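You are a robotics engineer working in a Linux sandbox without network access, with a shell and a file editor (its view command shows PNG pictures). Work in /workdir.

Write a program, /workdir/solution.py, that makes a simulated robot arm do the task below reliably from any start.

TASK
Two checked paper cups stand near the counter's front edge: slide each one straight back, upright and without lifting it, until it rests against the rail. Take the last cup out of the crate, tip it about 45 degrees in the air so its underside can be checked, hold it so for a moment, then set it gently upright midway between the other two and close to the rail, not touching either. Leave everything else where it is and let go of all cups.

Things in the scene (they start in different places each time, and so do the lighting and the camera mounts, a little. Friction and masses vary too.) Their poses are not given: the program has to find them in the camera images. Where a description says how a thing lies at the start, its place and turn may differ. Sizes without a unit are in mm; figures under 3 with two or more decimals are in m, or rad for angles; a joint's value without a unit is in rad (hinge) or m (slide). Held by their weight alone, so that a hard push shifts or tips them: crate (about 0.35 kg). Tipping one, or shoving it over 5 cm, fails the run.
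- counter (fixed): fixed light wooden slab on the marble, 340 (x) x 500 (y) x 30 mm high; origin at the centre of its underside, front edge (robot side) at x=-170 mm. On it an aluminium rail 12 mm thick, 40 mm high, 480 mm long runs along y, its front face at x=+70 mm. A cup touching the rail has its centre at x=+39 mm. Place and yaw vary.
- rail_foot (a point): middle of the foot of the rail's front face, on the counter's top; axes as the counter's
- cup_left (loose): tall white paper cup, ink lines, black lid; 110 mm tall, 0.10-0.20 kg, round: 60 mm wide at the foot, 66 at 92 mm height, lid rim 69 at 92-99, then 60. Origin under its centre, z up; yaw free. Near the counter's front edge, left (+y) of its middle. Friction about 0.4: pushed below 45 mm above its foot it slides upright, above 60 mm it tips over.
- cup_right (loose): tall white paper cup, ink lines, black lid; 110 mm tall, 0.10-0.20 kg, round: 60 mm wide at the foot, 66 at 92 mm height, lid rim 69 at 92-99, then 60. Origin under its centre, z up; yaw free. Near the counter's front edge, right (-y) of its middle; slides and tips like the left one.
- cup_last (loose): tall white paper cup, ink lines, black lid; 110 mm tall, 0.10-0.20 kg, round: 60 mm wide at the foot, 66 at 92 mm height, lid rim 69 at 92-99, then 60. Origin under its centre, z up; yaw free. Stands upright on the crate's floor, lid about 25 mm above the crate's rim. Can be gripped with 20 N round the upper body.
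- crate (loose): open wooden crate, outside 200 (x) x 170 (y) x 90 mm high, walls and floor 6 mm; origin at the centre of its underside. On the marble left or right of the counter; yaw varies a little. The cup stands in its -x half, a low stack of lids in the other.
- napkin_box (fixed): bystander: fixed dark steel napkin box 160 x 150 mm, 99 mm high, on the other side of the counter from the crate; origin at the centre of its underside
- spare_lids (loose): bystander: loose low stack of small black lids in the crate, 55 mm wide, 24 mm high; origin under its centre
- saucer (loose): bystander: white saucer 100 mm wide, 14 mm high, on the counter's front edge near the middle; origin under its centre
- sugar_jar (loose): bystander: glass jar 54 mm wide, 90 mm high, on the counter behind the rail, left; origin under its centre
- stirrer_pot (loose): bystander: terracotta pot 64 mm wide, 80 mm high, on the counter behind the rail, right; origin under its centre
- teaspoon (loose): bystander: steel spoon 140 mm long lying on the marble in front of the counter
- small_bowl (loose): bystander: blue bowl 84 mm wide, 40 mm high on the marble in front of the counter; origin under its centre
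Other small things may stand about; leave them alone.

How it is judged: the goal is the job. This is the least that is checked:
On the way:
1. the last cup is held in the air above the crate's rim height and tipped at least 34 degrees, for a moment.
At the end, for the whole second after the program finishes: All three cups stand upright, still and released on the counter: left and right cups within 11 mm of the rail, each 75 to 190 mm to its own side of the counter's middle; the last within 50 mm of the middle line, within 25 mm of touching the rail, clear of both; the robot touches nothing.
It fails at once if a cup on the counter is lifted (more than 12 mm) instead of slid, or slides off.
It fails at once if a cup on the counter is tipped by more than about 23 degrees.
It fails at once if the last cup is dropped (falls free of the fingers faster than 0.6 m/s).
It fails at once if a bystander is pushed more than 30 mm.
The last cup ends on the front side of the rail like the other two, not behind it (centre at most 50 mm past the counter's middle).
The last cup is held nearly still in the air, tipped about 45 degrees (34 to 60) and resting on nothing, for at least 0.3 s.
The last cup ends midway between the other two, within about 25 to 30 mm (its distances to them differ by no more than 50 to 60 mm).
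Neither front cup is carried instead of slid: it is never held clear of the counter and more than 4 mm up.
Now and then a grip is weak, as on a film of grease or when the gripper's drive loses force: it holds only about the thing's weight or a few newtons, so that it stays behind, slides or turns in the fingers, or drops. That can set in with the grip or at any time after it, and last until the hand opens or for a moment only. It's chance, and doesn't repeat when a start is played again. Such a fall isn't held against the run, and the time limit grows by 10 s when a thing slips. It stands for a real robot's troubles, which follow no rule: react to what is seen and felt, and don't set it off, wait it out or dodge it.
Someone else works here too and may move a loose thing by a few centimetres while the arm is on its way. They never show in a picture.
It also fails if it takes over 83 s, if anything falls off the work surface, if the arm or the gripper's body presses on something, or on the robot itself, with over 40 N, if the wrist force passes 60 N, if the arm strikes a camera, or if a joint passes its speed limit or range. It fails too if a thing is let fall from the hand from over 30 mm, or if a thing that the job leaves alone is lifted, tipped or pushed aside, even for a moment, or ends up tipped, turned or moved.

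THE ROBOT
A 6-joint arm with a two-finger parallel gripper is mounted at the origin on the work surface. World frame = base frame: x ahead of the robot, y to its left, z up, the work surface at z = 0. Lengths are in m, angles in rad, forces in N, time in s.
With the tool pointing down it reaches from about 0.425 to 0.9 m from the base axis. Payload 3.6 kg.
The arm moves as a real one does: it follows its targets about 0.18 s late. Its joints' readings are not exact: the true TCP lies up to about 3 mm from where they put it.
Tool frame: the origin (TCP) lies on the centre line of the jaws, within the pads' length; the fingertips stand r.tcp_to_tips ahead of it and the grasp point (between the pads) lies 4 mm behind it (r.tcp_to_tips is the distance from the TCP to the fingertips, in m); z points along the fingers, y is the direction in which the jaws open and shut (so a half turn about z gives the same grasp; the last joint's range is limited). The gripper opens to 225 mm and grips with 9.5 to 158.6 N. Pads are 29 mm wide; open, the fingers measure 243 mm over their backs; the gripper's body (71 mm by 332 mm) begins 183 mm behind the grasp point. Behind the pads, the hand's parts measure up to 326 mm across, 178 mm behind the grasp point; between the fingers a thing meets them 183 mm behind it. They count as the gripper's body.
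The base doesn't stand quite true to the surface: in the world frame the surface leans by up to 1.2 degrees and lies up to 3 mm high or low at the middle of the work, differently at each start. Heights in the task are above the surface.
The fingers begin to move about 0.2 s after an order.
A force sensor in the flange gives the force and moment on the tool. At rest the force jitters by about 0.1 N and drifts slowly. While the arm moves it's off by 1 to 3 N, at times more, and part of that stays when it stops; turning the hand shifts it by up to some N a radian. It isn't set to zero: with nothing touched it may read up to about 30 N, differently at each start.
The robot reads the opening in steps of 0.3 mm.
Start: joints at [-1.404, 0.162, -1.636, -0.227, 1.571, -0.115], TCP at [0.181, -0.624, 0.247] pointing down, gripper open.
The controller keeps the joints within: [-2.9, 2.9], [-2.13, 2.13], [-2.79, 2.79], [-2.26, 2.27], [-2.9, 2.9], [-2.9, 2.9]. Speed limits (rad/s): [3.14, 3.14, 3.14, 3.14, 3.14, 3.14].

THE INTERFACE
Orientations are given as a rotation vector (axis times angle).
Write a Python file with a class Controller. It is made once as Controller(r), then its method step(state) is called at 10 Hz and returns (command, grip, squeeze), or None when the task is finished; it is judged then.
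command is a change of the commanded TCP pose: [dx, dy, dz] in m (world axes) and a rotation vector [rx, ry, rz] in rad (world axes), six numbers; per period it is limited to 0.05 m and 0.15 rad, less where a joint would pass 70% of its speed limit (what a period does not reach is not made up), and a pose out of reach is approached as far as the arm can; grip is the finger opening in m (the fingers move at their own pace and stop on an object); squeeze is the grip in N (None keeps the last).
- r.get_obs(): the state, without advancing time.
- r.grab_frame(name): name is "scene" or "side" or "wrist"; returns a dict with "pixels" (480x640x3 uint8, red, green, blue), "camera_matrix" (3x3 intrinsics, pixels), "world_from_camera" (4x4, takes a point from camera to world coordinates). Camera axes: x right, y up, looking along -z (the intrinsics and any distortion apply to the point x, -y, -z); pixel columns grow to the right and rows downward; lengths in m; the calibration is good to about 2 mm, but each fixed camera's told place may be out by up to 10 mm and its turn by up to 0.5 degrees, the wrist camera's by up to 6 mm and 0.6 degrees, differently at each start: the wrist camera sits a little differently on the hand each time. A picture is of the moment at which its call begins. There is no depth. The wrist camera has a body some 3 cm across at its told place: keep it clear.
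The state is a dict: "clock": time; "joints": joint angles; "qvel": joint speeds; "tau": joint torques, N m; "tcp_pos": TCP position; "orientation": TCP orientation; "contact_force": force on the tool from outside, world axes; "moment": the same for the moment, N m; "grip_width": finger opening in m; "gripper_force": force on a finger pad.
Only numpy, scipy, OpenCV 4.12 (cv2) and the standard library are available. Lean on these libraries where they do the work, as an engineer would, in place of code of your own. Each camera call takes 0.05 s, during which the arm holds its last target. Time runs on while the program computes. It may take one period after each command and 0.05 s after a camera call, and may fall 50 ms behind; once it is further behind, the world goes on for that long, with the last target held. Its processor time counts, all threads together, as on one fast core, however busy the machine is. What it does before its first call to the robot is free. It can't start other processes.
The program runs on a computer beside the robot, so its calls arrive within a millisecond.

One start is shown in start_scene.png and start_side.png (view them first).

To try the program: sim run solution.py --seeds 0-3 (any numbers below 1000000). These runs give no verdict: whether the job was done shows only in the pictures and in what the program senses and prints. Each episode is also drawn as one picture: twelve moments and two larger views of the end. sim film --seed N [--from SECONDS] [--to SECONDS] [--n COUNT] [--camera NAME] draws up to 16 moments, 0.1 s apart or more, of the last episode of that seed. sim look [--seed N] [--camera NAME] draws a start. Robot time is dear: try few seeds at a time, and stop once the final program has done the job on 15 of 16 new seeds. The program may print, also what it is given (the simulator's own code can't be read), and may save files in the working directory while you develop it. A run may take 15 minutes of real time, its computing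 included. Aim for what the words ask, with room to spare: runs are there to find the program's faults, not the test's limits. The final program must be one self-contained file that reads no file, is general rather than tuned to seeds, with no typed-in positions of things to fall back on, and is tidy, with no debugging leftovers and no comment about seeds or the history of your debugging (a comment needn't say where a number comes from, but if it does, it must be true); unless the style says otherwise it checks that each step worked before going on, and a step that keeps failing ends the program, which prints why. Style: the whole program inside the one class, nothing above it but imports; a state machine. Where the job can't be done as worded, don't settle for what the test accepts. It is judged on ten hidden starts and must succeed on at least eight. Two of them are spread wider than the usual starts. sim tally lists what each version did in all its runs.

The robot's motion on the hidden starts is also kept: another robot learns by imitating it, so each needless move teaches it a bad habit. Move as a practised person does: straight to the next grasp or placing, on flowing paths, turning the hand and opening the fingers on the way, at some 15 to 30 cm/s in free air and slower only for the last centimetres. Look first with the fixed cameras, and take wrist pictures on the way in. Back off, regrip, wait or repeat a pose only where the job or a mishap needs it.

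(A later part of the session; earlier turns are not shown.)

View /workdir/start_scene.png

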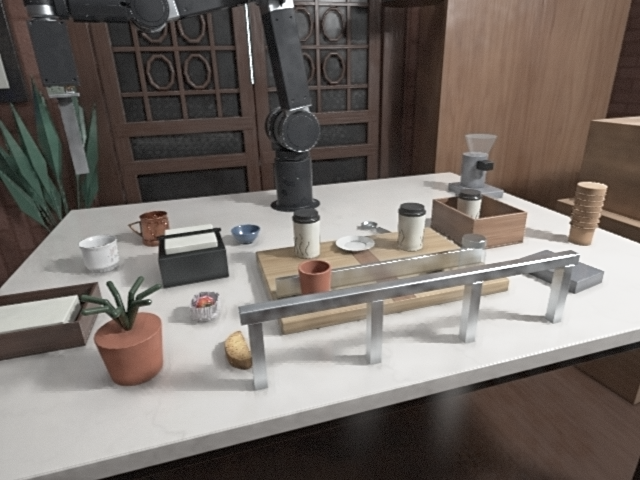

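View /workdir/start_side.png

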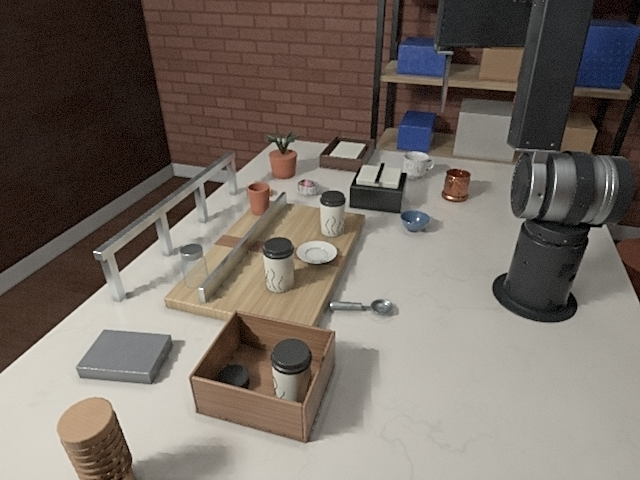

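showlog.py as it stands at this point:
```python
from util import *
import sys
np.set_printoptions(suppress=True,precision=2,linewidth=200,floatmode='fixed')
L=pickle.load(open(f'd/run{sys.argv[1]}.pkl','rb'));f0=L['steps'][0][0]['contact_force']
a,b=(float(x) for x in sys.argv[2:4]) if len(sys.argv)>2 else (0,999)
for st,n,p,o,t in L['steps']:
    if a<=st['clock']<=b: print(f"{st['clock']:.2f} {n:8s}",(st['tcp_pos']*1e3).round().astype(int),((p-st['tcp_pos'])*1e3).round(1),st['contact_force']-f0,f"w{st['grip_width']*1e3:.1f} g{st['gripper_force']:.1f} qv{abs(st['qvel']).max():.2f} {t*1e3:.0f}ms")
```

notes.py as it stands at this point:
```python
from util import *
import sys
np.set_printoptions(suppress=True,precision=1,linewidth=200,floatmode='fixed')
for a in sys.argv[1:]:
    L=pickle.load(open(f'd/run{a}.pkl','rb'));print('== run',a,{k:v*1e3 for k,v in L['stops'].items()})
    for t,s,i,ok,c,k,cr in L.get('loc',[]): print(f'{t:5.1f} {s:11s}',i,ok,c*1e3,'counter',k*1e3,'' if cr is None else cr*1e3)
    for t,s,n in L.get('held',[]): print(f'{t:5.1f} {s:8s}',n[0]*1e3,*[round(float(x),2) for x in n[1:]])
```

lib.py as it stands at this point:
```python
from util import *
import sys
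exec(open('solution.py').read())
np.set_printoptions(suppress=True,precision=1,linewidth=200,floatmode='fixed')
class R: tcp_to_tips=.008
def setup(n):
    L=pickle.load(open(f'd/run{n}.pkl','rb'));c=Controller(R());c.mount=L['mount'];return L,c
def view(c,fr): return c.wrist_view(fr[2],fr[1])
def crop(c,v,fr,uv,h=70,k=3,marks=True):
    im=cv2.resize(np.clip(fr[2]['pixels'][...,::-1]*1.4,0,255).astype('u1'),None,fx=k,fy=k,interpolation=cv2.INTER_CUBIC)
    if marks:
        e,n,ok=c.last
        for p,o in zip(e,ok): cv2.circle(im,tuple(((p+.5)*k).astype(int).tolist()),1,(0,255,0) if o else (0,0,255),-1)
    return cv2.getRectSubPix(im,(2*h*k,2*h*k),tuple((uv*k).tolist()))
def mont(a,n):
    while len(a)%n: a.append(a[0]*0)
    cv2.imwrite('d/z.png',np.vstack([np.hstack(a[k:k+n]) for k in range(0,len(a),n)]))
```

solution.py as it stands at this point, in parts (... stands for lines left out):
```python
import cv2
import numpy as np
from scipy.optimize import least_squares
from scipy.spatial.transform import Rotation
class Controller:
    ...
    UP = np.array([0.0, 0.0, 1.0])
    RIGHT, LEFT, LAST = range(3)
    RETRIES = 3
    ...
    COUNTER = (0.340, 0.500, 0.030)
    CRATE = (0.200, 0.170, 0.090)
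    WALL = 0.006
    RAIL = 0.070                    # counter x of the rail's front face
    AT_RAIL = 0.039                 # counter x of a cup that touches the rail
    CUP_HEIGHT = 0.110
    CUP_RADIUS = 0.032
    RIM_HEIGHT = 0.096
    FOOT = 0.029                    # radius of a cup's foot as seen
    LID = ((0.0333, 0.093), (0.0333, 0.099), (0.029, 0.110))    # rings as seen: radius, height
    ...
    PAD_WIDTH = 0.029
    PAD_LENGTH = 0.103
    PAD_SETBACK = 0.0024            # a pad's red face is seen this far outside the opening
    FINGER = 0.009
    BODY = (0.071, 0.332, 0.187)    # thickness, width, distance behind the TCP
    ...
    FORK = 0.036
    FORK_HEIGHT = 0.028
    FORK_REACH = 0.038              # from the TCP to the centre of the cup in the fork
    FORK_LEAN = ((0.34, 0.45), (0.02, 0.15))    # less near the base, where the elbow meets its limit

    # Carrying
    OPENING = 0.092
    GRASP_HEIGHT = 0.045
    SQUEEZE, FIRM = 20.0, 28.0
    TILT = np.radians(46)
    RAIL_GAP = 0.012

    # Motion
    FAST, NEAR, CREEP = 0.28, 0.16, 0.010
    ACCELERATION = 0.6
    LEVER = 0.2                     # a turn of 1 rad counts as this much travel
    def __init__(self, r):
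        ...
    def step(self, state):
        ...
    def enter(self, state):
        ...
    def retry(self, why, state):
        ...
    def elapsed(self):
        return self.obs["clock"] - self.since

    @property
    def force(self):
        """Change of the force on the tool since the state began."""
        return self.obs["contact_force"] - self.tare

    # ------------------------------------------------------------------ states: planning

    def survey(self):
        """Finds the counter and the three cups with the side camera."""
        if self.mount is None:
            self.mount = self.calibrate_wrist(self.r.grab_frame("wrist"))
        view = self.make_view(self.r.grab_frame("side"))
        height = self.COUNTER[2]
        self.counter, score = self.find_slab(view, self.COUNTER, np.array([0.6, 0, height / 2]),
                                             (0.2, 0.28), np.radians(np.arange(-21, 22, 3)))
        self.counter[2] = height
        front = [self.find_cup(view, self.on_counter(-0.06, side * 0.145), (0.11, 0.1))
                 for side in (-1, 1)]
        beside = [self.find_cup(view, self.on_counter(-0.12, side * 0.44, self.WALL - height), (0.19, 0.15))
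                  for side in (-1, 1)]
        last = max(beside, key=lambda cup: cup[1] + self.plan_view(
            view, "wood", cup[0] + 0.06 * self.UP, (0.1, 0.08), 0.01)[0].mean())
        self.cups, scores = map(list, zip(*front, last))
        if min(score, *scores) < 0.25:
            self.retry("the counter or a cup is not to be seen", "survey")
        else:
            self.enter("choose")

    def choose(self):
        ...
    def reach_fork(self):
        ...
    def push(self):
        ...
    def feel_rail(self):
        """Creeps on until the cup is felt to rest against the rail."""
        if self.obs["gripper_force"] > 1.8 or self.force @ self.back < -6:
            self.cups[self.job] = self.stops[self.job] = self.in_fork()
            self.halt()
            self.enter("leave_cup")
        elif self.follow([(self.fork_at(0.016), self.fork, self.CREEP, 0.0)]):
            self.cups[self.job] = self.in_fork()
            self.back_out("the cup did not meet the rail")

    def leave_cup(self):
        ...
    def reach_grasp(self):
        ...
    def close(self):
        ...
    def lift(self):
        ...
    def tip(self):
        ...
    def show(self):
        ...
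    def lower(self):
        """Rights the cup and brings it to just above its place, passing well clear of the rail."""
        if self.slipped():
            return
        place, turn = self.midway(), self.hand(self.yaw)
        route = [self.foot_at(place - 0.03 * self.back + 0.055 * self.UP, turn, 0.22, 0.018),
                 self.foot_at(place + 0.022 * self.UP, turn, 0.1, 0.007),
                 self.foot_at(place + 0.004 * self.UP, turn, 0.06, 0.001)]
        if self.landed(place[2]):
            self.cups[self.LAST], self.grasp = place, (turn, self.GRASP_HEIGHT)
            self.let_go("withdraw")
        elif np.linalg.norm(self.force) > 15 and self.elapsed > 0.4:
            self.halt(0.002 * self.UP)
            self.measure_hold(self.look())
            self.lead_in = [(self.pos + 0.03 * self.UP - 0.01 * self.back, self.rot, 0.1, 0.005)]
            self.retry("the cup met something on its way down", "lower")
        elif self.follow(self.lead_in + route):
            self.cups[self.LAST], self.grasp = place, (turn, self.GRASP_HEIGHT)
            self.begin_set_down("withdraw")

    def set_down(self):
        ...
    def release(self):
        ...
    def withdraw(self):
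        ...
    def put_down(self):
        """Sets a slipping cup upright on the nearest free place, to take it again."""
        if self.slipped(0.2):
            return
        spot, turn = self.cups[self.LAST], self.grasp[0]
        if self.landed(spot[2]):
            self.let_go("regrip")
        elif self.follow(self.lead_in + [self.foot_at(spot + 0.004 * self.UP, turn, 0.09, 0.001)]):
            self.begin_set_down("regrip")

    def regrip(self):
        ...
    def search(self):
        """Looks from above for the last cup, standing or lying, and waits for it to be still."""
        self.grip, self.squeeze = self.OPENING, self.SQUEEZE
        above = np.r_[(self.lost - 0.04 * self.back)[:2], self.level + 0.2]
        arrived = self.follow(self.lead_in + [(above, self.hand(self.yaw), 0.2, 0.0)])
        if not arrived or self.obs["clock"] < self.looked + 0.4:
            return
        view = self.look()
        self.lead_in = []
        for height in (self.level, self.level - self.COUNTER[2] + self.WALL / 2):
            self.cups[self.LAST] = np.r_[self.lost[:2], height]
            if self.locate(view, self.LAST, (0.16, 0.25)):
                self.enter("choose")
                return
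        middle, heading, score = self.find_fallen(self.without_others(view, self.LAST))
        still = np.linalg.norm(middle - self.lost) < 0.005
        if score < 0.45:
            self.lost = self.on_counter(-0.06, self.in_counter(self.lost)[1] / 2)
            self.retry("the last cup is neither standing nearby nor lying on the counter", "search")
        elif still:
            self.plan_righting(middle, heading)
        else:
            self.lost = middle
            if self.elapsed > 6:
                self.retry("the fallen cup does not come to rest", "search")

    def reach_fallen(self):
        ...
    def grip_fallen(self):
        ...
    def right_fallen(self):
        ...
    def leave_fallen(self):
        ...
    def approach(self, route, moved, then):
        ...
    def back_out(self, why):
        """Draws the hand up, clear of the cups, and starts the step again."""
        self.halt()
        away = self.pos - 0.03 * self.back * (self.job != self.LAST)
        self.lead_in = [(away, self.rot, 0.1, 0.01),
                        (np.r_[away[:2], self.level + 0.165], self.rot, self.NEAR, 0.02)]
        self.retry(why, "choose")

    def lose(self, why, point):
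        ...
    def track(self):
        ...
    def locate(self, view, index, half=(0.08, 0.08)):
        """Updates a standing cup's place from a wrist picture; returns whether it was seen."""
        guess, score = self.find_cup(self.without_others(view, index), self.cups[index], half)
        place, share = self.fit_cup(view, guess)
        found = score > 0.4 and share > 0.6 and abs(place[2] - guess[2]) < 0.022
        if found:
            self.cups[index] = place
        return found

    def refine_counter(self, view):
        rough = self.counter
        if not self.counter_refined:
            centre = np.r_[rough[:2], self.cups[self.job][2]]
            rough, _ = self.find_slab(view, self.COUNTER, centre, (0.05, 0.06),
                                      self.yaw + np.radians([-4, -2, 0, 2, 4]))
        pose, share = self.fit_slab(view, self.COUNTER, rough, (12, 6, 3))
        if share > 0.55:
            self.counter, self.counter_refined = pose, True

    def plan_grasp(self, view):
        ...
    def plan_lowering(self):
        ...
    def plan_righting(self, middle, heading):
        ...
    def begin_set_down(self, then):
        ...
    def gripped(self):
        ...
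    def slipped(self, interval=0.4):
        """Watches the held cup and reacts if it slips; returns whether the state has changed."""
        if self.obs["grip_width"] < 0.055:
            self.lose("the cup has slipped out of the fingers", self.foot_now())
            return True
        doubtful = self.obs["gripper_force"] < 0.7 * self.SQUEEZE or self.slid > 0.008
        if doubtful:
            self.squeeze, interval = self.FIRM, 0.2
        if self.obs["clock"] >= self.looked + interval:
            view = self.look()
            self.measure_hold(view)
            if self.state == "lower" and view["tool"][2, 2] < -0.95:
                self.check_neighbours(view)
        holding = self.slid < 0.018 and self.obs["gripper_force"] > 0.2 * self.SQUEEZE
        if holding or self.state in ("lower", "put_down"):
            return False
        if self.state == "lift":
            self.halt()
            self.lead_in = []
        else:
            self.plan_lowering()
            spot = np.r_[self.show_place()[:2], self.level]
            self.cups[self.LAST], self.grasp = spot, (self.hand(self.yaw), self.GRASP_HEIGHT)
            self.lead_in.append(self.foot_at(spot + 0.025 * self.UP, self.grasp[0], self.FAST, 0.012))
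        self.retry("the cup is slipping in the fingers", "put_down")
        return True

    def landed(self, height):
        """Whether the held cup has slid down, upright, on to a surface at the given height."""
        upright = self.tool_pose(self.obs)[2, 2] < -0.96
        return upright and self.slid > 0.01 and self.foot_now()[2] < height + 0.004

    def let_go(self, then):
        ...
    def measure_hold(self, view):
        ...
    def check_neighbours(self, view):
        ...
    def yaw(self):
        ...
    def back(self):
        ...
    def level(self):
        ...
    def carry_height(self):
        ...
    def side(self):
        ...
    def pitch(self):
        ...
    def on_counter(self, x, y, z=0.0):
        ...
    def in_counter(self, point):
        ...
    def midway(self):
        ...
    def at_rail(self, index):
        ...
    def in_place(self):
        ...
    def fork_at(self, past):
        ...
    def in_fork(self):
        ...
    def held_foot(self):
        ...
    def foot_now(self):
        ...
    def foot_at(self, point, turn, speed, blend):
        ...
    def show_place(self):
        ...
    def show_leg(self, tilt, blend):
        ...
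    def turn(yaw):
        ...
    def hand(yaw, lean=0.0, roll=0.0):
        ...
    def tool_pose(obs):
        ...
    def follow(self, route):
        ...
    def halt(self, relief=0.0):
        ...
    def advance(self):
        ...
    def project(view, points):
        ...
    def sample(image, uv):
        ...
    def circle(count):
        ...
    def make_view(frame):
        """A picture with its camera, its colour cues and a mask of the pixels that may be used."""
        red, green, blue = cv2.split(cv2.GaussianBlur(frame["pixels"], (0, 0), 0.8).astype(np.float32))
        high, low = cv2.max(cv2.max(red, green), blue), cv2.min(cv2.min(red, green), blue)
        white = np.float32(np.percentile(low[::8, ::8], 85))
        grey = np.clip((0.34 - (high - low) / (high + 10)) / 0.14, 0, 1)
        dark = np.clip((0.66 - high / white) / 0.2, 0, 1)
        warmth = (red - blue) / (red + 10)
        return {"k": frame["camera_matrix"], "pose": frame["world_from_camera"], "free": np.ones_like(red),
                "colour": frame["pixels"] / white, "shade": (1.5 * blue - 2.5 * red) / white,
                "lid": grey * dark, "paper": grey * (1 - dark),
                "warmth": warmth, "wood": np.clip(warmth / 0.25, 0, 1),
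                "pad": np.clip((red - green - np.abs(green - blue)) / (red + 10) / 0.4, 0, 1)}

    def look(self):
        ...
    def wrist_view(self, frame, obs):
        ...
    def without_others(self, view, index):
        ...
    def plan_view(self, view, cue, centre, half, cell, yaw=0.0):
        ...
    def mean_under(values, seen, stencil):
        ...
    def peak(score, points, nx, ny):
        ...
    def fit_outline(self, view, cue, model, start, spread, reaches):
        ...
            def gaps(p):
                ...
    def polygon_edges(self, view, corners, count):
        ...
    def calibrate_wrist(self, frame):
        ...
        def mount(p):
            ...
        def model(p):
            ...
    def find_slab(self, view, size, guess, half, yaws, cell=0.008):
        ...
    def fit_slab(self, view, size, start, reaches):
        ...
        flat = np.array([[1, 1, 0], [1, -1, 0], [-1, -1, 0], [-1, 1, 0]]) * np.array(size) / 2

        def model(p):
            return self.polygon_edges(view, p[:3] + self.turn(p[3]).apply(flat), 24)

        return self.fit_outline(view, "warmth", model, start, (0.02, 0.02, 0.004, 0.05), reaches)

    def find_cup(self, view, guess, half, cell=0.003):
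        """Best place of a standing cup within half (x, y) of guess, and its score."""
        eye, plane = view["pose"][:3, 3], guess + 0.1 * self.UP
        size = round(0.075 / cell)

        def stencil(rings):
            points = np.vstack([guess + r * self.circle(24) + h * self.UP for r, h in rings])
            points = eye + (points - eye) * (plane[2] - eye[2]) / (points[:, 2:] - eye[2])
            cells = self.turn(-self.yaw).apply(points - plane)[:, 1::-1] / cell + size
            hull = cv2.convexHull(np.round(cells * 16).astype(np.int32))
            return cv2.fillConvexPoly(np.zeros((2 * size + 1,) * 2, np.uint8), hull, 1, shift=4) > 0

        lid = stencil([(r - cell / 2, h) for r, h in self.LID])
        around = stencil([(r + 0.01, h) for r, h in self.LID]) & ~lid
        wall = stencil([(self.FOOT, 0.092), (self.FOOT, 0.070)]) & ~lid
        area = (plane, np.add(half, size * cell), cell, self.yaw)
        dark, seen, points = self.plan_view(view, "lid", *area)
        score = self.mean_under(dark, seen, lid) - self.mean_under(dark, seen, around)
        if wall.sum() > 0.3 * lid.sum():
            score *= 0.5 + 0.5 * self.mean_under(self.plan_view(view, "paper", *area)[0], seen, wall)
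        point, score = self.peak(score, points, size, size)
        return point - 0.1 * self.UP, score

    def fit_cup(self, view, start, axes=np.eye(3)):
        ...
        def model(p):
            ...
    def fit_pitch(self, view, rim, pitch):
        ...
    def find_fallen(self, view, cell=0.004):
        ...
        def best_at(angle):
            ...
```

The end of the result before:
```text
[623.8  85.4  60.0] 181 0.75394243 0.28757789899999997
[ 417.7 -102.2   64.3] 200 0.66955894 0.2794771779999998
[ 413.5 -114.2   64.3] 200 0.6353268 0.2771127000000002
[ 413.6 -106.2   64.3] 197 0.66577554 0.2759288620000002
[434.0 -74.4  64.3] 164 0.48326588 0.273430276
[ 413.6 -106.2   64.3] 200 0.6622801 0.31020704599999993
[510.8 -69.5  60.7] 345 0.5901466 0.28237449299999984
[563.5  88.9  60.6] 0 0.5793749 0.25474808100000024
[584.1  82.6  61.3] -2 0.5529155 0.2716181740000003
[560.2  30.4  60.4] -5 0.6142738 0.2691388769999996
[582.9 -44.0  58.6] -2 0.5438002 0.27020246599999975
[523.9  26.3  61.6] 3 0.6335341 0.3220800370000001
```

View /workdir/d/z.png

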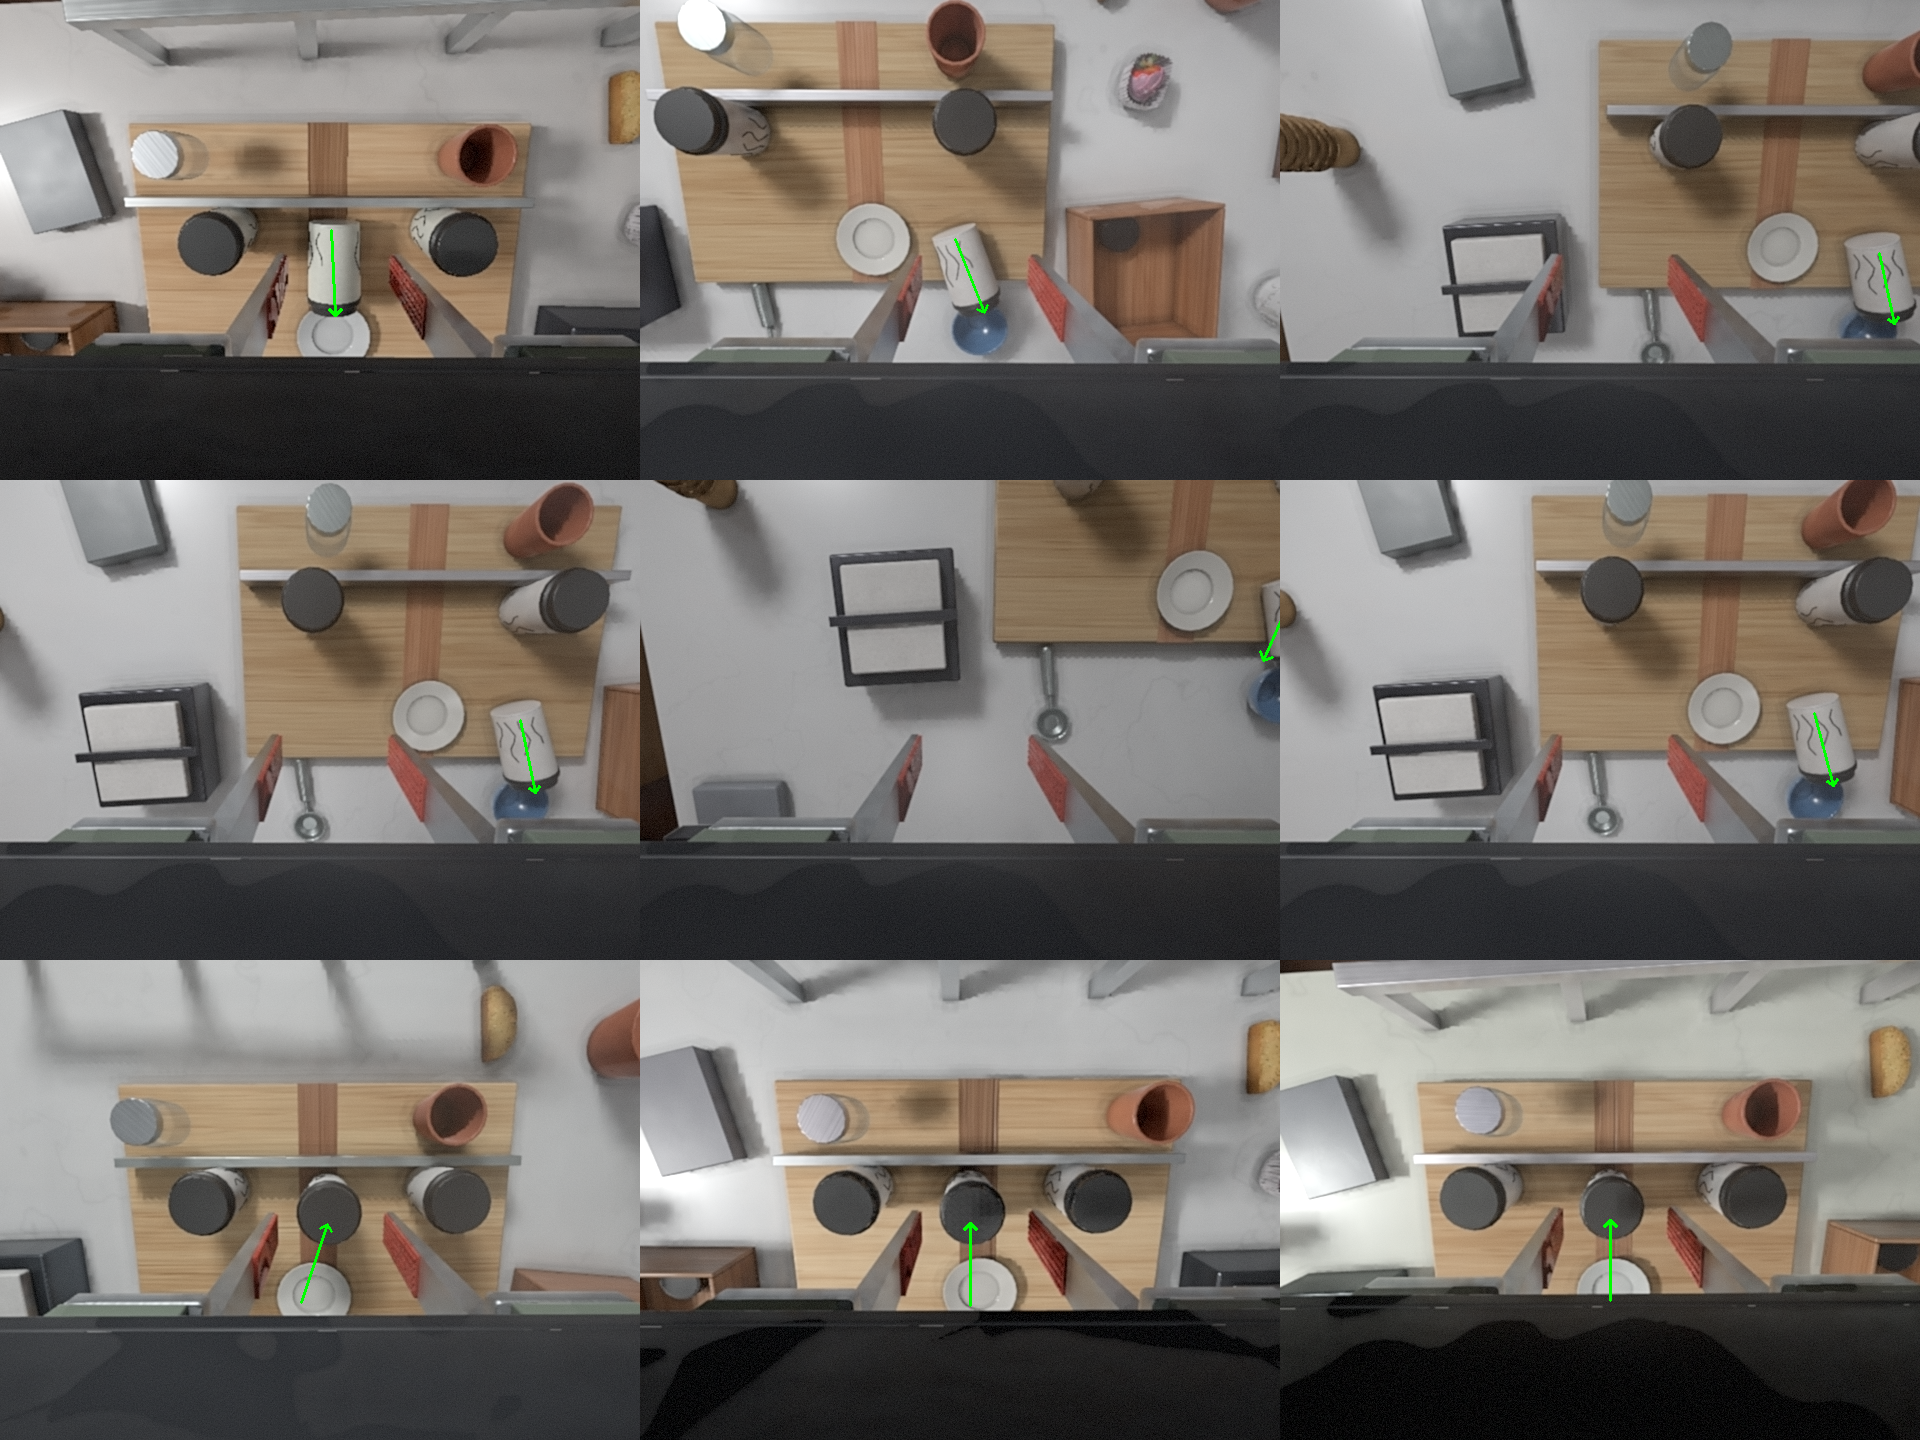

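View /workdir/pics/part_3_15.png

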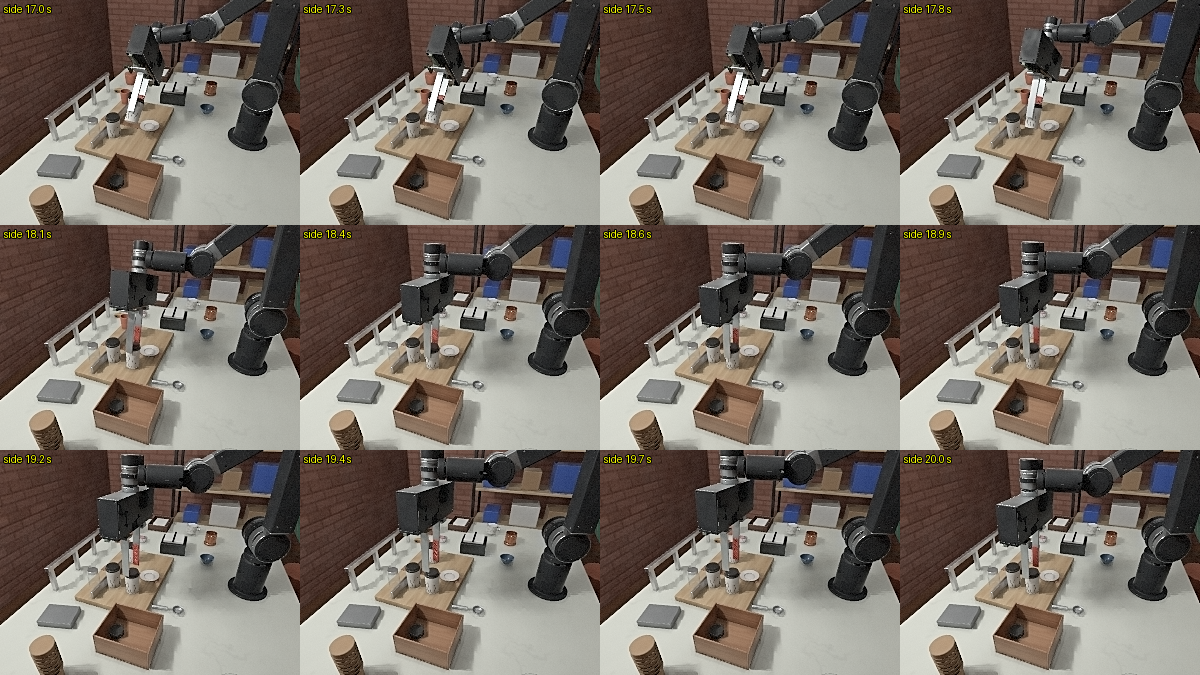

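```bash
cd /workdir; sed -i 's/middle - self.lost) < 0.005/middle - self.lost) < 0.009/' solution.py
f(){ (cat solution.py wrap.txt fault.txt; echo "FAULT=$2") > dev$1.py; sim run dev$1.py --seeds $1 | grep -v '^1 run'; }
f 16 "('show',.2,.079,.5)"; f 17 "('show',.2,.11,.8)"
```

```text
seed 16: ran (56.24 s, 0.59 s of it while the program computed)
  peaks (forces smoothed over 0.04 s; joint_speed as a share of its limit): {'wrist_N': 18.32, 'joint_speed': 0.44}
  printed:
    fault at 17.65
    18.0 s: the cup is slipping in the fingers
    18.8 s: the cup has slipped out of the fingers
    24.8 s: the last cup lies on its side
    34.5 s: the last cup lies on its side
    54.9 s: all three cups stand at the rail
    log 18
seed 16 drawn, picture: /workdir/pics/film_43_16.png
seed 17: ran (27.5 s)
  peaks (forces smoothed over 0.04 s; joint_speed as a share of its limit): {'wrist_N': 58.3, 'joint_speed': 0.36}
  printed:
    fault at 15.95
    16.2 s: the cup is slipping in the fingers
    log 19
    log 19
    26.1 s: all three cups stand at the rail
    log 19
seed 17 drawn, picture: /workdir/pics/film_44_17.png
```

```bash
cd /workdir; sim film --seed 16 --from 24 --to 46 --n 16 --camera side; python3 showlog.py 19 15.8 20; python3 notes.py 19 | tail -32
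```

View /workdir/pics/part_4_16.png

```text
picture: /workdir/pics/part_4_16.png
15.80 show     [531  87 172] [ 2.70 -4.60 -0.40] [-1.78 -2.30 -0.27] w66.8 g20.0 qv0.15 33ms
15.95 show     [533  84 172] [ 0.80 -1.20 -0.60] [-1.75 -1.25 -0.64] w66.8 g20.0 qv0.04 0ms
16.05 show     [534  83 172] [ 0.30 -0.40 -0.60] [-2.44 -1.09 -0.45] w66.8 g20.0 qv0.02 0ms
16.15 show     [534  82 172] [ 0.20 -0.10 -0.60] [-2.15 -1.14 -0.36] w66.8 g20.0 qv0.01 0ms
16.25 put_down [534  82 172] [ 0.10  2.60 -4.90] [-2.31 -1.51 -0.20] w75.1 g0.5 qv0.00 33ms
16.40 put_down [534  82 172] [-0.00  5.40 -9.70] [-6.43 -2.72 -1.82] w94.7 g0.0 qv0.09 0ms
16.50 put_down [537  82 170] [ -1.90  12.30 -19.00] [-1.32 -4.01 -0.17] w106.9 g0.0 qv0.58 73ms
16.65 put_down [537  85 164] [ -1.80  14.30 -21.30] [-2.02 -6.32  0.20] w110.0 g0.0 qv0.78 0ms
16.75 put_down [536  89 155] [ -0.60  15.90 -23.00] [-2.65 -3.97  1.63] w110.0 g0.0 qv1.12 72ms
16.90 put_down [536  97 144] [ -0.60  11.80 -17.20] [-0.67 -3.58  1.26] w110.0 g0.0 qv0.87 0ms
17.00 put_down [536 101 136] [ -0.10  10.80 -15.00] [-2.20 -1.15  0.46] w110.0 g0.0 qv0.99 95ms
17.15 put_down [538 106 132] [ -2.10   6.70 -12.80] [-2.15 -2.09  1.80] w107.2 g0.0 qv0.66 0ms
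17.25 put_down [538 109 128] [ -2.40   5.00 -21.70] [-1.38 -1.91  1.82] w95.3 g0.3 qv0.61 90ms
17.40 put_down [538 112 123] [ -2.40   2.60 -23.10] [-1.42 -1.34  3.34] w75.3 g0.3 qv0.29 0ms
17.50 release  [542 112 119] [0.00 0.00 0.00] [-16.20  -4.47  58.84] w67.3 g27.9 qv0.36 46ms
17.65 release  [545 112 114] [-3.20  0.00  5.30] [-14.21  -7.02  56.03] w66.8 g27.9 qv0.07 0ms
17.75 release  [544 112 114] [-1.60  0.20  5.20] [ 3.03 -2.49 15.90] w66.8 g28.0 qv0.26 0ms
17.85 release  [540 112 113] [1.70 0.50 6.30] [-2.36 -2.13 -0.55] w75.3 g0.0 qv0.14 0ms
17.95 regrip   [540 112 114] [-1.10  0.70 -8.40] [-1.89 -1.56  0.19] w87.8 g0.0 qv0.05 48ms
18.10 regrip   [541 112 116] [ -3.80   0.20 -20.40] [-2.40 -2.27 -1.56] w91.7 g0.0 qv0.01 0ms
18.20 regrip   [544 112 116] [ -8.40  -0.20 -29.90] [-0.53 -2.93  4.37] w92.0 g0.0 qv0.33 0ms
18.30 regrip   [542 112 108] [ -8.20  -0.30 -27.60] [-2.28 -1.78  1.25] w92.0 g0.0 qv0.33 0ms
18.40 regrip   [540 112  99] [ -6.50  -0.30 -20.70] [-2.38 -1.59  0.41] w92.0 g0.0 qv0.31 0ms
18.50 close    [538 112  90] [ -4.60  -0.10 -12.60] [-2.24 -1.69  1.50] w92.0 g0.0 qv0.24 0ms
18.60 close    [536 112  84] [-2.50  0.10 -6.40] [-1.89 -1.69 -0.04] w92.0 g0.0 qv0.13 0ms
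18.70 close    [535 112  81] [-1.30  0.20 -3.20] [-2.15 -1.92  0.84] w92.0 g0.0 qv0.05 0ms
18.80 close    [534 112  80] [-0.80  0.20 -1.80] [-2.20 -1.87  0.61] w83.7 g0.0 qv0.02 0ms
18.90 close    [534 112  79] [-0.50  0.20 -1.20] [-1.81 -1.67  0.83] w70.9 g0.0 qv0.01 0ms
19.00 lift     [534 112  79] [-0.50  0.30 12.40] [-2.95 -1.64  4.24] w66.8 g20.0 qv0.01 34ms
19.15 lift     [534 112  79] [-0.50  0.20 27.40] [-3.04 -1.72  6.11] w66.8 g20.0 qv0.01 0ms
19.25 lift     [530 111  80] [ 3.80  0.40 55.90] [-3.46 -1.97 -4.69] w66.8 g20.0 qv0.40 31ms
19.40 lift     [529 111  95] [ 4.70  0.40 56.40] [-2.68 -1.71 -3.86] w66.8 g20.0 qv0.51 0ms
19.50 lift     [530 111 113] [ 4.30  0.40 54.30] [-0.69 -0.95 -2.03] w66.8 g20.0 qv0.67 32ms
19.65 tip      [531 111 138] [ 3.00 -0.60 37.60] [-0.67 -1.80 -1.40] w66.8 g20.0 qv0.44 0ms
19.75 tip      [531 111 150] [ 3.40 -2.40 30.80] [-2.04 -0.23 -1.11] w66.8 g20.0 qv0.40 1ms
19.85 tip      [531 111 161] [ 3.50 -4.80 22.80] [-1.54 -0.11 -1.96] w66.8 g20.0 qv0.29 1ms
19.95 tip      [531 111 169] [  3.40 -10.20  11.40] [-2.77  0.33 -1.60] w66.8 g20.0 qv0.51 29ms
 24.0 lower       0 True [ 628.4 -154.5   27.1] counter [592.5  -2.0  23.8 -10.4] [424.4 389.6  88.6  37.3]
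 24.0 lower       1 False [632.0 137.5  33.5] counter [592.5  -2.0  23.8 -10.4] [424.4 389.6  88.6  37.3]
 26.1 withdraw    0 True [ 628.1 -154.6   27.6] counter [592.5  -2.0  23.8 -10.4] [424.4 389.6  88.6  37.3]
 26.1 withdraw    1 False [632.0 137.5  33.5] counter [592.5  -2.0  23.8 -10.4] [424.4 389.6  88.6  37.3]
 26.1 withdraw    2 True [617.9 -10.3  31.9] counter [592.5  -2.0  23.8 -10.4] [424.4 389.6  88.6  37.3]
 13.1 lift     [ 0.5 -0.7 45.5] -0.69 0.0
 13.3 lift     [ 0.2 -0.6 46.4] 0.16 0.0
 13.6 lift     [ 0.2 -0.5 46.7] 0.52 -0.75
 14.0 tip      [-0.2 -0.3 48.6] 2.41 -0.75
 14.4 tip      [ 0.0 -0.6 47.7] 1.51 0.0
 14.9 tip      [-0.3 -0.3 48.7] 2.44 0.0
 15.3 tip      [-0.8 -0.0 50.4] 4.16 -2.25
 15.8 show     [-0.7 -0.0 50.4] 4.15 -0.75
 16.2 put_down [-2.3 -4.2 60.4] 14.21 1.5
 16.5 put_down [-2.3 -4.2 60.4] 14.21 1.5
 16.8 put_down [-2.3 -4.2 60.4] 14.21 1.5
 17.0 put_down [-2.3 -4.2 60.4] 14.21 1.5
 17.2 put_down [-2.3 -4.2 60.4] 14.21 1.5
 17.5 release  [-6.5  0.0 84.8] 38.55 -5.25
 19.0 lift     [-0.4 -0.2 46.6] 0.19 -0.75
 19.2 lift     [-0.5 -0.2 46.7] 0.31 -2.25
 19.5 lift     [-0.5 -0.1 46.8] 0.41 -3.0
 19.9 tip      [-0.5 -0.2 46.9] 0.55 0.0
 20.4 tip      [-0.4 -0.1 46.7] 0.29 0.0
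 20.9 tip      [-0.8  0.0 48.2] 1.83 -0.75
 21.3 show     [-0.9  0.2 48.6] 2.25 -0.75
 21.8 show     [-0.9  0.1 48.6] 2.17 -0.75
 22.2 lower    [-0.8  0.1 48.4] 1.99 -0.75
 22.6 lower    [-0.4 -0.2 46.6] 0.24 0.0
 23.1 lower    [-0.4 -0.2 46.8] 0.42 0.0
 23.6 lower    [-0.4 -0.2 46.8] 0.37 0.0
 24.0 set_down [-0.4 -0.1 46.7] 0.31 0.75
```

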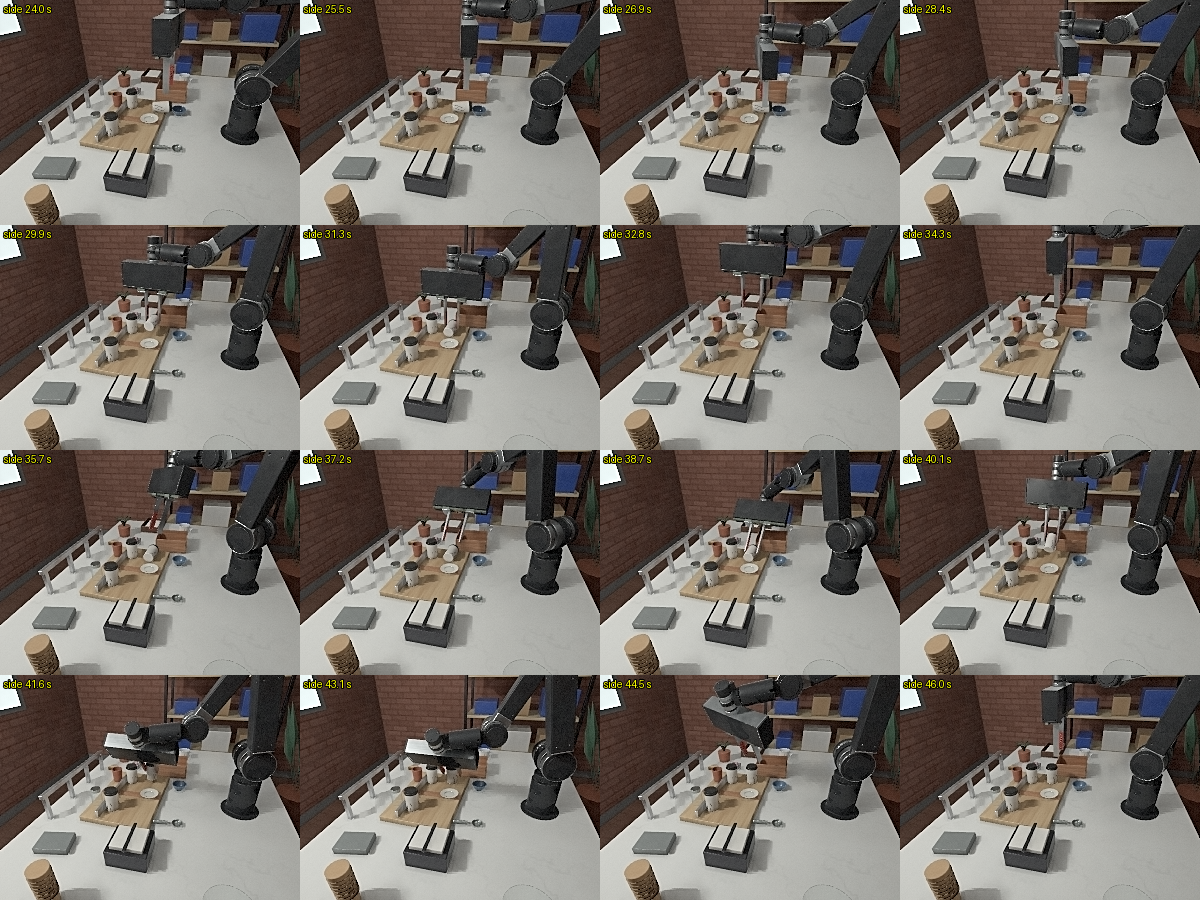

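```bash
cd /workdir; python3 notes.py 19 | head -14; cat > t7.py <<'E'
from lib import *
L,c=setup(19);l=L['loc'];c.counter=l[-1][5];c.cups=[x[4] for x in l[-3:]];a=[]
for f in [f for f in L['frames'] if f[3] in('leave_cup','reach_fork')][-4:]+L['frames'][-2:]:
    v=view(c,f);gs=c.cups[1] if f[3]!='reach_fork' else [x[4] for x in l if x[2]==1 and x[1]=='reach_fork'][-1]
    g,s=c.find_cup(v,gs,(.08,.08));p,sh=c.fit_cup(v,g);print(f[3],g*1e3,p*1e3,s,sh);a.append(np.ascontiguousarray(f[2]['pixels'][...,::-1]))
mont(a,3)
E
python3 t7.py
```

View /workdir/d/z.png

```text
== run 19 {0: array([ 627.3, -153.9,   29.5]), 1: array([632.0, 138.3,  33.8])}
  2.0 reach_fork  0 True [ 513.7 -152.8   27.6] counter [592.0   0.0  30.0   0.0] 
  2.5 reach_fork  0 True [ 514.5 -152.6   28.9] counter [588.9  -2.9  26.0  -9.5] 
  2.9 reach_fork  0 True [ 514.8 -152.4   29.5] counter [589.8  -1.4  26.2  -9.1] 
  5.5 leave_cup   0 True [ 626.9 -154.4   28.8] counter [589.8  -1.4  26.2  -9.1] 
  6.4 reach_fork  1 False [547.0 127.0  30.0] counter [589.8  -1.4  26.2  -9.1] 
  6.8 reach_fork  1 True [542.8 138.7  33.9] counter [589.8  -1.4  26.2  -9.1] 
  7.3 reach_fork  1 True [543.1 139.3  34.9] counter [592.1  -1.4  24.3  -9.5] 
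  7.8 reach_fork  1 True [543.5 139.6  33.8] counter [592.5  -2.0  23.8 -10.4] 
  9.9 leave_cup   1 True [632.0 137.5  33.5] counter [592.5  -2.0  23.8 -10.4] 
 10.8 reach_grasp 2 False [388.0 383.0   6.0] counter [592.5  -2.0  23.8 -10.4] 
 11.2 reach_grasp 2 True [389.7 391.5  13.0] counter [592.5  -2.0  23.8 -10.4] 
 11.7 reach_grasp 2 True [390.1 392.2  15.5] counter [592.5  -2.0  23.8 -10.4] [422.9 389.3  95.1  46.6]
 12.1 reach_grasp 2 True [390.1 392.2  14.7] counter [592.5  -2.0  23.8 -10.4] [424.4 389.6  88.6  37.3]
reach_fork [543.4 136.6  33.8] [542.8 138.7  34.0] 0.8395295 1.0
reach_fork [543.5 139.6  33.8] [543.1 139.3  34.9] 0.90990067 1.0
reach_fork [543.5 139.6  33.8] [543.5 139.6  33.8] 0.9053791 1.0
leave_cup [632.0 137.5  33.5] [632.0 137.5  33.5] 0.8928653 1.0
lower [632.0 134.5  33.5] [632.0 135.0  34.5] 0.22376087 1.0
withdraw [632.0 134.5  33.5] [631.2 135.8  33.6] 0.38195345 1.0
```

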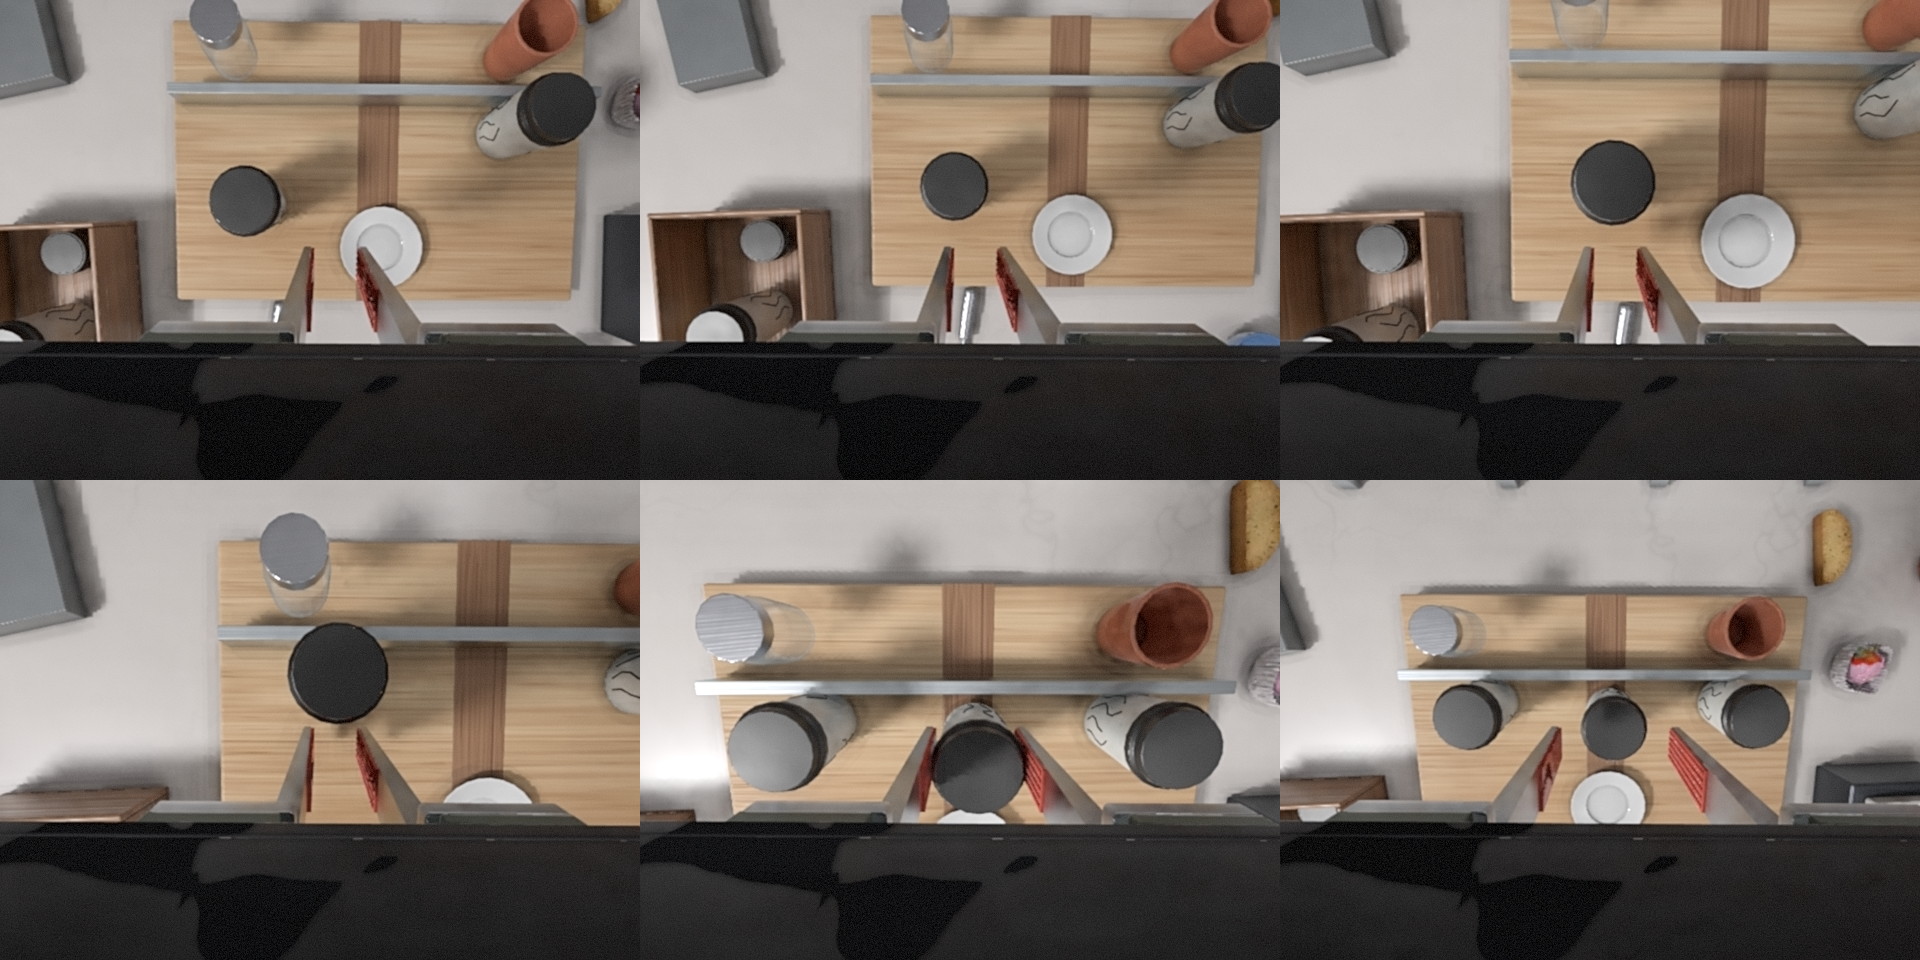

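```bash
cd /workdir; python3 - <<'E'
m=open('solution.py').read()
def rep(a,b):
    global m
    assert a in m,a
    m=m.replace(a,b)
a=m.index("        guess, score = self.find_cup(self.without_others(view, index)");b=m.index("    def refine_counter")
m=m[:a]+'''        view = self.without_others(view, index)
        # A lid that mirrors a lamp is not dark, so it is looked for by its greyness, but only close by.
        for cue, window in (("lid", half), ("glaring_lid", (0.045, 0.045))):
            guess, score = self.find_cup(view, self.cups[index], window, cue)
            if score > 0.35:
                place, share = self.fit_cup(view, guess)
                if share > 0.6 and abs(place[2] - guess[2]) < 0.022:
                    self.cups[index] = place
                    return True
        return False

'''+m[b:]
rep('''"lid": grey * dark, "paper"''','''"lid": grey * dark, "glaring_lid": grey * (0.7 + 0.3 * dark), "paper"''')
rep("def find_cup(self, view, guess, half, cell","def find_cup(self, view, guess, half, cue=\"lid\", cell")
rep('''dark, seen, points = self.plan_view(view, "lid", *area)
        score = self.mean_under(dark, seen, lid) - self.mean_under(dark, seen, around)''','''values, seen, points = self.plan_view(view, cue, *area)
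        score = self.mean_under(values, seen, lid) - self.mean_under(values, seen, around)''')
a=m.index("        front = [self.find_cup(view");b=m.index("            self.retry(\"the counter or a cup")
m=m[:a]+'''        finds = self.find_cups(view)
        if min(find[1] for find in finds) < 0.5:
            others = self.find_cups(self.make_view(self.r.grab_frame("scene")))
            finds = [find if find[1] > min(other[1], 0.5) else other for find, other in zip(finds, others)]
        self.cups, scores = map(list, zip(*finds))
        if min(score, *scores) < 0.2:
'''+m[b:]
rep('''"""Finds the counter and the three cups with the side camera."""''','''"""Finds the counter and the three cups with the side camera, asking the scene camera if in doubt."""''')
rep('''    def find_cup(self''','''    def find_cups(self, view):
        """Place and score of each cup at the start; the last stands in wood on either side of the counter."""
        floor = self.WALL - self.COUNTER[2]
        front = [self.find_cup(view, self.on_counter(-0.06, side * 0.145), (0.11, 0.1)) for side in (-1, 1)]
        beside = [self.find_cup(view, self.on_counter(-0.12, side * 0.44, floor), (0.19, 0.15))
                  for side in (-1, 1)]
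        return front + [max(beside, key=lambda find: find[1] + self.plan_view(
            view, "wood", find[0] + 0.06 * self.UP, (0.1, 0.08), 0.01)[0].mean())]

    def find_cup(self''')
# gentler grip on the way down
rep('''        if doubtful:
            self.squeeze, interval = self.FIRM, 0.2
''','''        # A firm grip could drive the cup hard on to the counter, so it ends before the last descent.
        landing = self.state in ("lower", "put_down") and self.upright
        self.squeeze = self.FIRM if doubtful and not landing else self.SQUEEZE
        interval = 0.2 if doubtful else interval
''')
rep('''self.state == "lower" and view["tool"][2, 2] < -0.95:''','''self.state == "lower" and self.upright:''')
rep('''        upright = self.tool_pose(self.obs)[2, 2] < -0.96
        return upright and''','''        return self.upright and''')
rep('''    # ------------------------------------------------------------------ states: planning''','''    @property
    def upright(self):
        """Whether the hand points nearly straight down."""
        return self.tool_pose(self.obs)[2, 2] < -0.94

    # ------------------------------------------------------------------ states: planning''')
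rep("        if self.landed(spot[2]):\n","        if self.landed(spot[2]) or self.force[2] > 15:\n")
rep('''        self.halt()
        self.cups[self.LAST] = np.r_[self.foot_now()''','''        self.halt(0.002 * self.UP)
        self.cups[self.LAST] = np.r_[self.foot_now()''')
rep("20.0, 28.0","20.0, 26.0")
open('solution.py','w').write(m)
E
cat > t8.py <<'E'
from lib import *
for i in range(12):
    st,F=load(i);R.grab_frame=lambda s,n:F[n];c=Controller(R());c.obs=st;c.survey()
    print(i,c.state,*[f'{(p-q)[:2]*1e3} {s:.2f}' for (p,s),q in zip(c.find_cups(c.make_view(F['scene'])),c.cups)])
rng=np.random.default_rng(0)
for glare in (0,130,180,250):
  res=[]
  for n in list(range(7,20)):
    L,c=setup(n);l=L['loc'];fr={round(f[1]['clock'],2):f for f in L['frames'] if f[0]=='wrist'}
    for t,s,i,ok,p,k,cr in l:
        if not ok or round(t,2) not in fr or s not in('reach_fork','reach_grasp','withdraw','leave_cup') or t>24: continue
        f=fr[round(t,2)];v=view(c,f);px=f[2]['pixels'].copy()
        if glare:
            mk=np.zeros((480,640),'u1');cv2.fillConvexPoly(mk,c.project(v,p+[0,0,.11]+.0295*c.circle(40)).astype('i4'),1)
            px[(mk>0)&(v['free']>.5)]=glare
        v=c.wrist_view({**f[2],'pixels':px},f[1]);c.counter=k
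        c.cups=[np.array([0,0,0.])]*3;c.cups[i]=p+np.r_[rng.uniform(-.02,.02,2),0]
        ok=c.locate(v,i);res.append((ok,np.linalg.norm((c.cups[i]-p)[:2]),abs(c.cups[i]-p)[2],s=='withdraw'))
  r=np.array(res,float);g=r[:,0]>0;print(glare,len(r),g.mean(),'withdraw',g[r[:,3]>0].mean(),np.percentile(r[g,1:3],[50,95,100],axis=0).T*1e3)
E
python3 t8.py
```

```text
0 choose [-24.8 -13.7] 0.67 [-38.3  14.0] 0.67 [-19.5 -29.0] 0.59
1 choose [ 30.7 -13.4] 0.87 [ 27.9 -16.6] 0.83 [24.1 -1.7] 0.75
2 choose [-27.3  -4.6] 0.71 [-12.3  -5.4] 0.50 [-39.9 -15.9] 0.56
3 choose [18.0 -3.0] 0.78 [ 15.0 -15.0] 0.68 [-60.0 -66.0] 0.49
4 choose [  0.0 -12.0] 0.78 [-15.0  -3.0] 0.71 [-18.0  -6.0] 0.47
5 choose [  7.9 -21.4] 0.82 [-6.3 -5.7] 0.73 [-15.0   0.8] 0.43
6 choose [-3.0 -0.2] 0.70 [-2.8 -3.2] 0.57 [-83.9 109.8] 0.30
7 choose [-12.0   0.0] 0.80 [-21.0   6.0] 0.49 [  0.0 -12.0] 0.58
8 choose [36.6 10.1] 0.73 [44.6 -8.3] 0.55 [ 81.2 -55.3] 0.32
9 choose [  8.2 -15.5] 0.59 [-0.3 -6.0] 0.49 [  8.0 -18.4] 0.58
10 choose [ -6.6 -11.7] 0.84 [  1.7 -24.1] 0.73 [ 12.9 -39.7] 0.54
11 choose [ -4.9 -35.8] 0.55 [  4.3 -33.3] 0.81 [ -5.2 -41.8] 0.67
0 187 0.9946524064171123 withdraw 1.0 [[0.0 0.4 2.8]
 [0.0 0.8 8.8]]
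130 187 0.8021390374331551 withdraw 0.7037037037037037 [[  0.1   3.6 116.1]
 [  1.2   6.1  13.4]]
180 187 0.7754010695187166 withdraw 0.6666666666666666 [[  0.2   3.8 116.1]
 [  1.7   6.6  19.6]]
250 187 0.7754010695187166 withdraw 0.6296296296296297 [[  0.3   3.9 116.1]
 [  2.4   8.1  21.3]]
```

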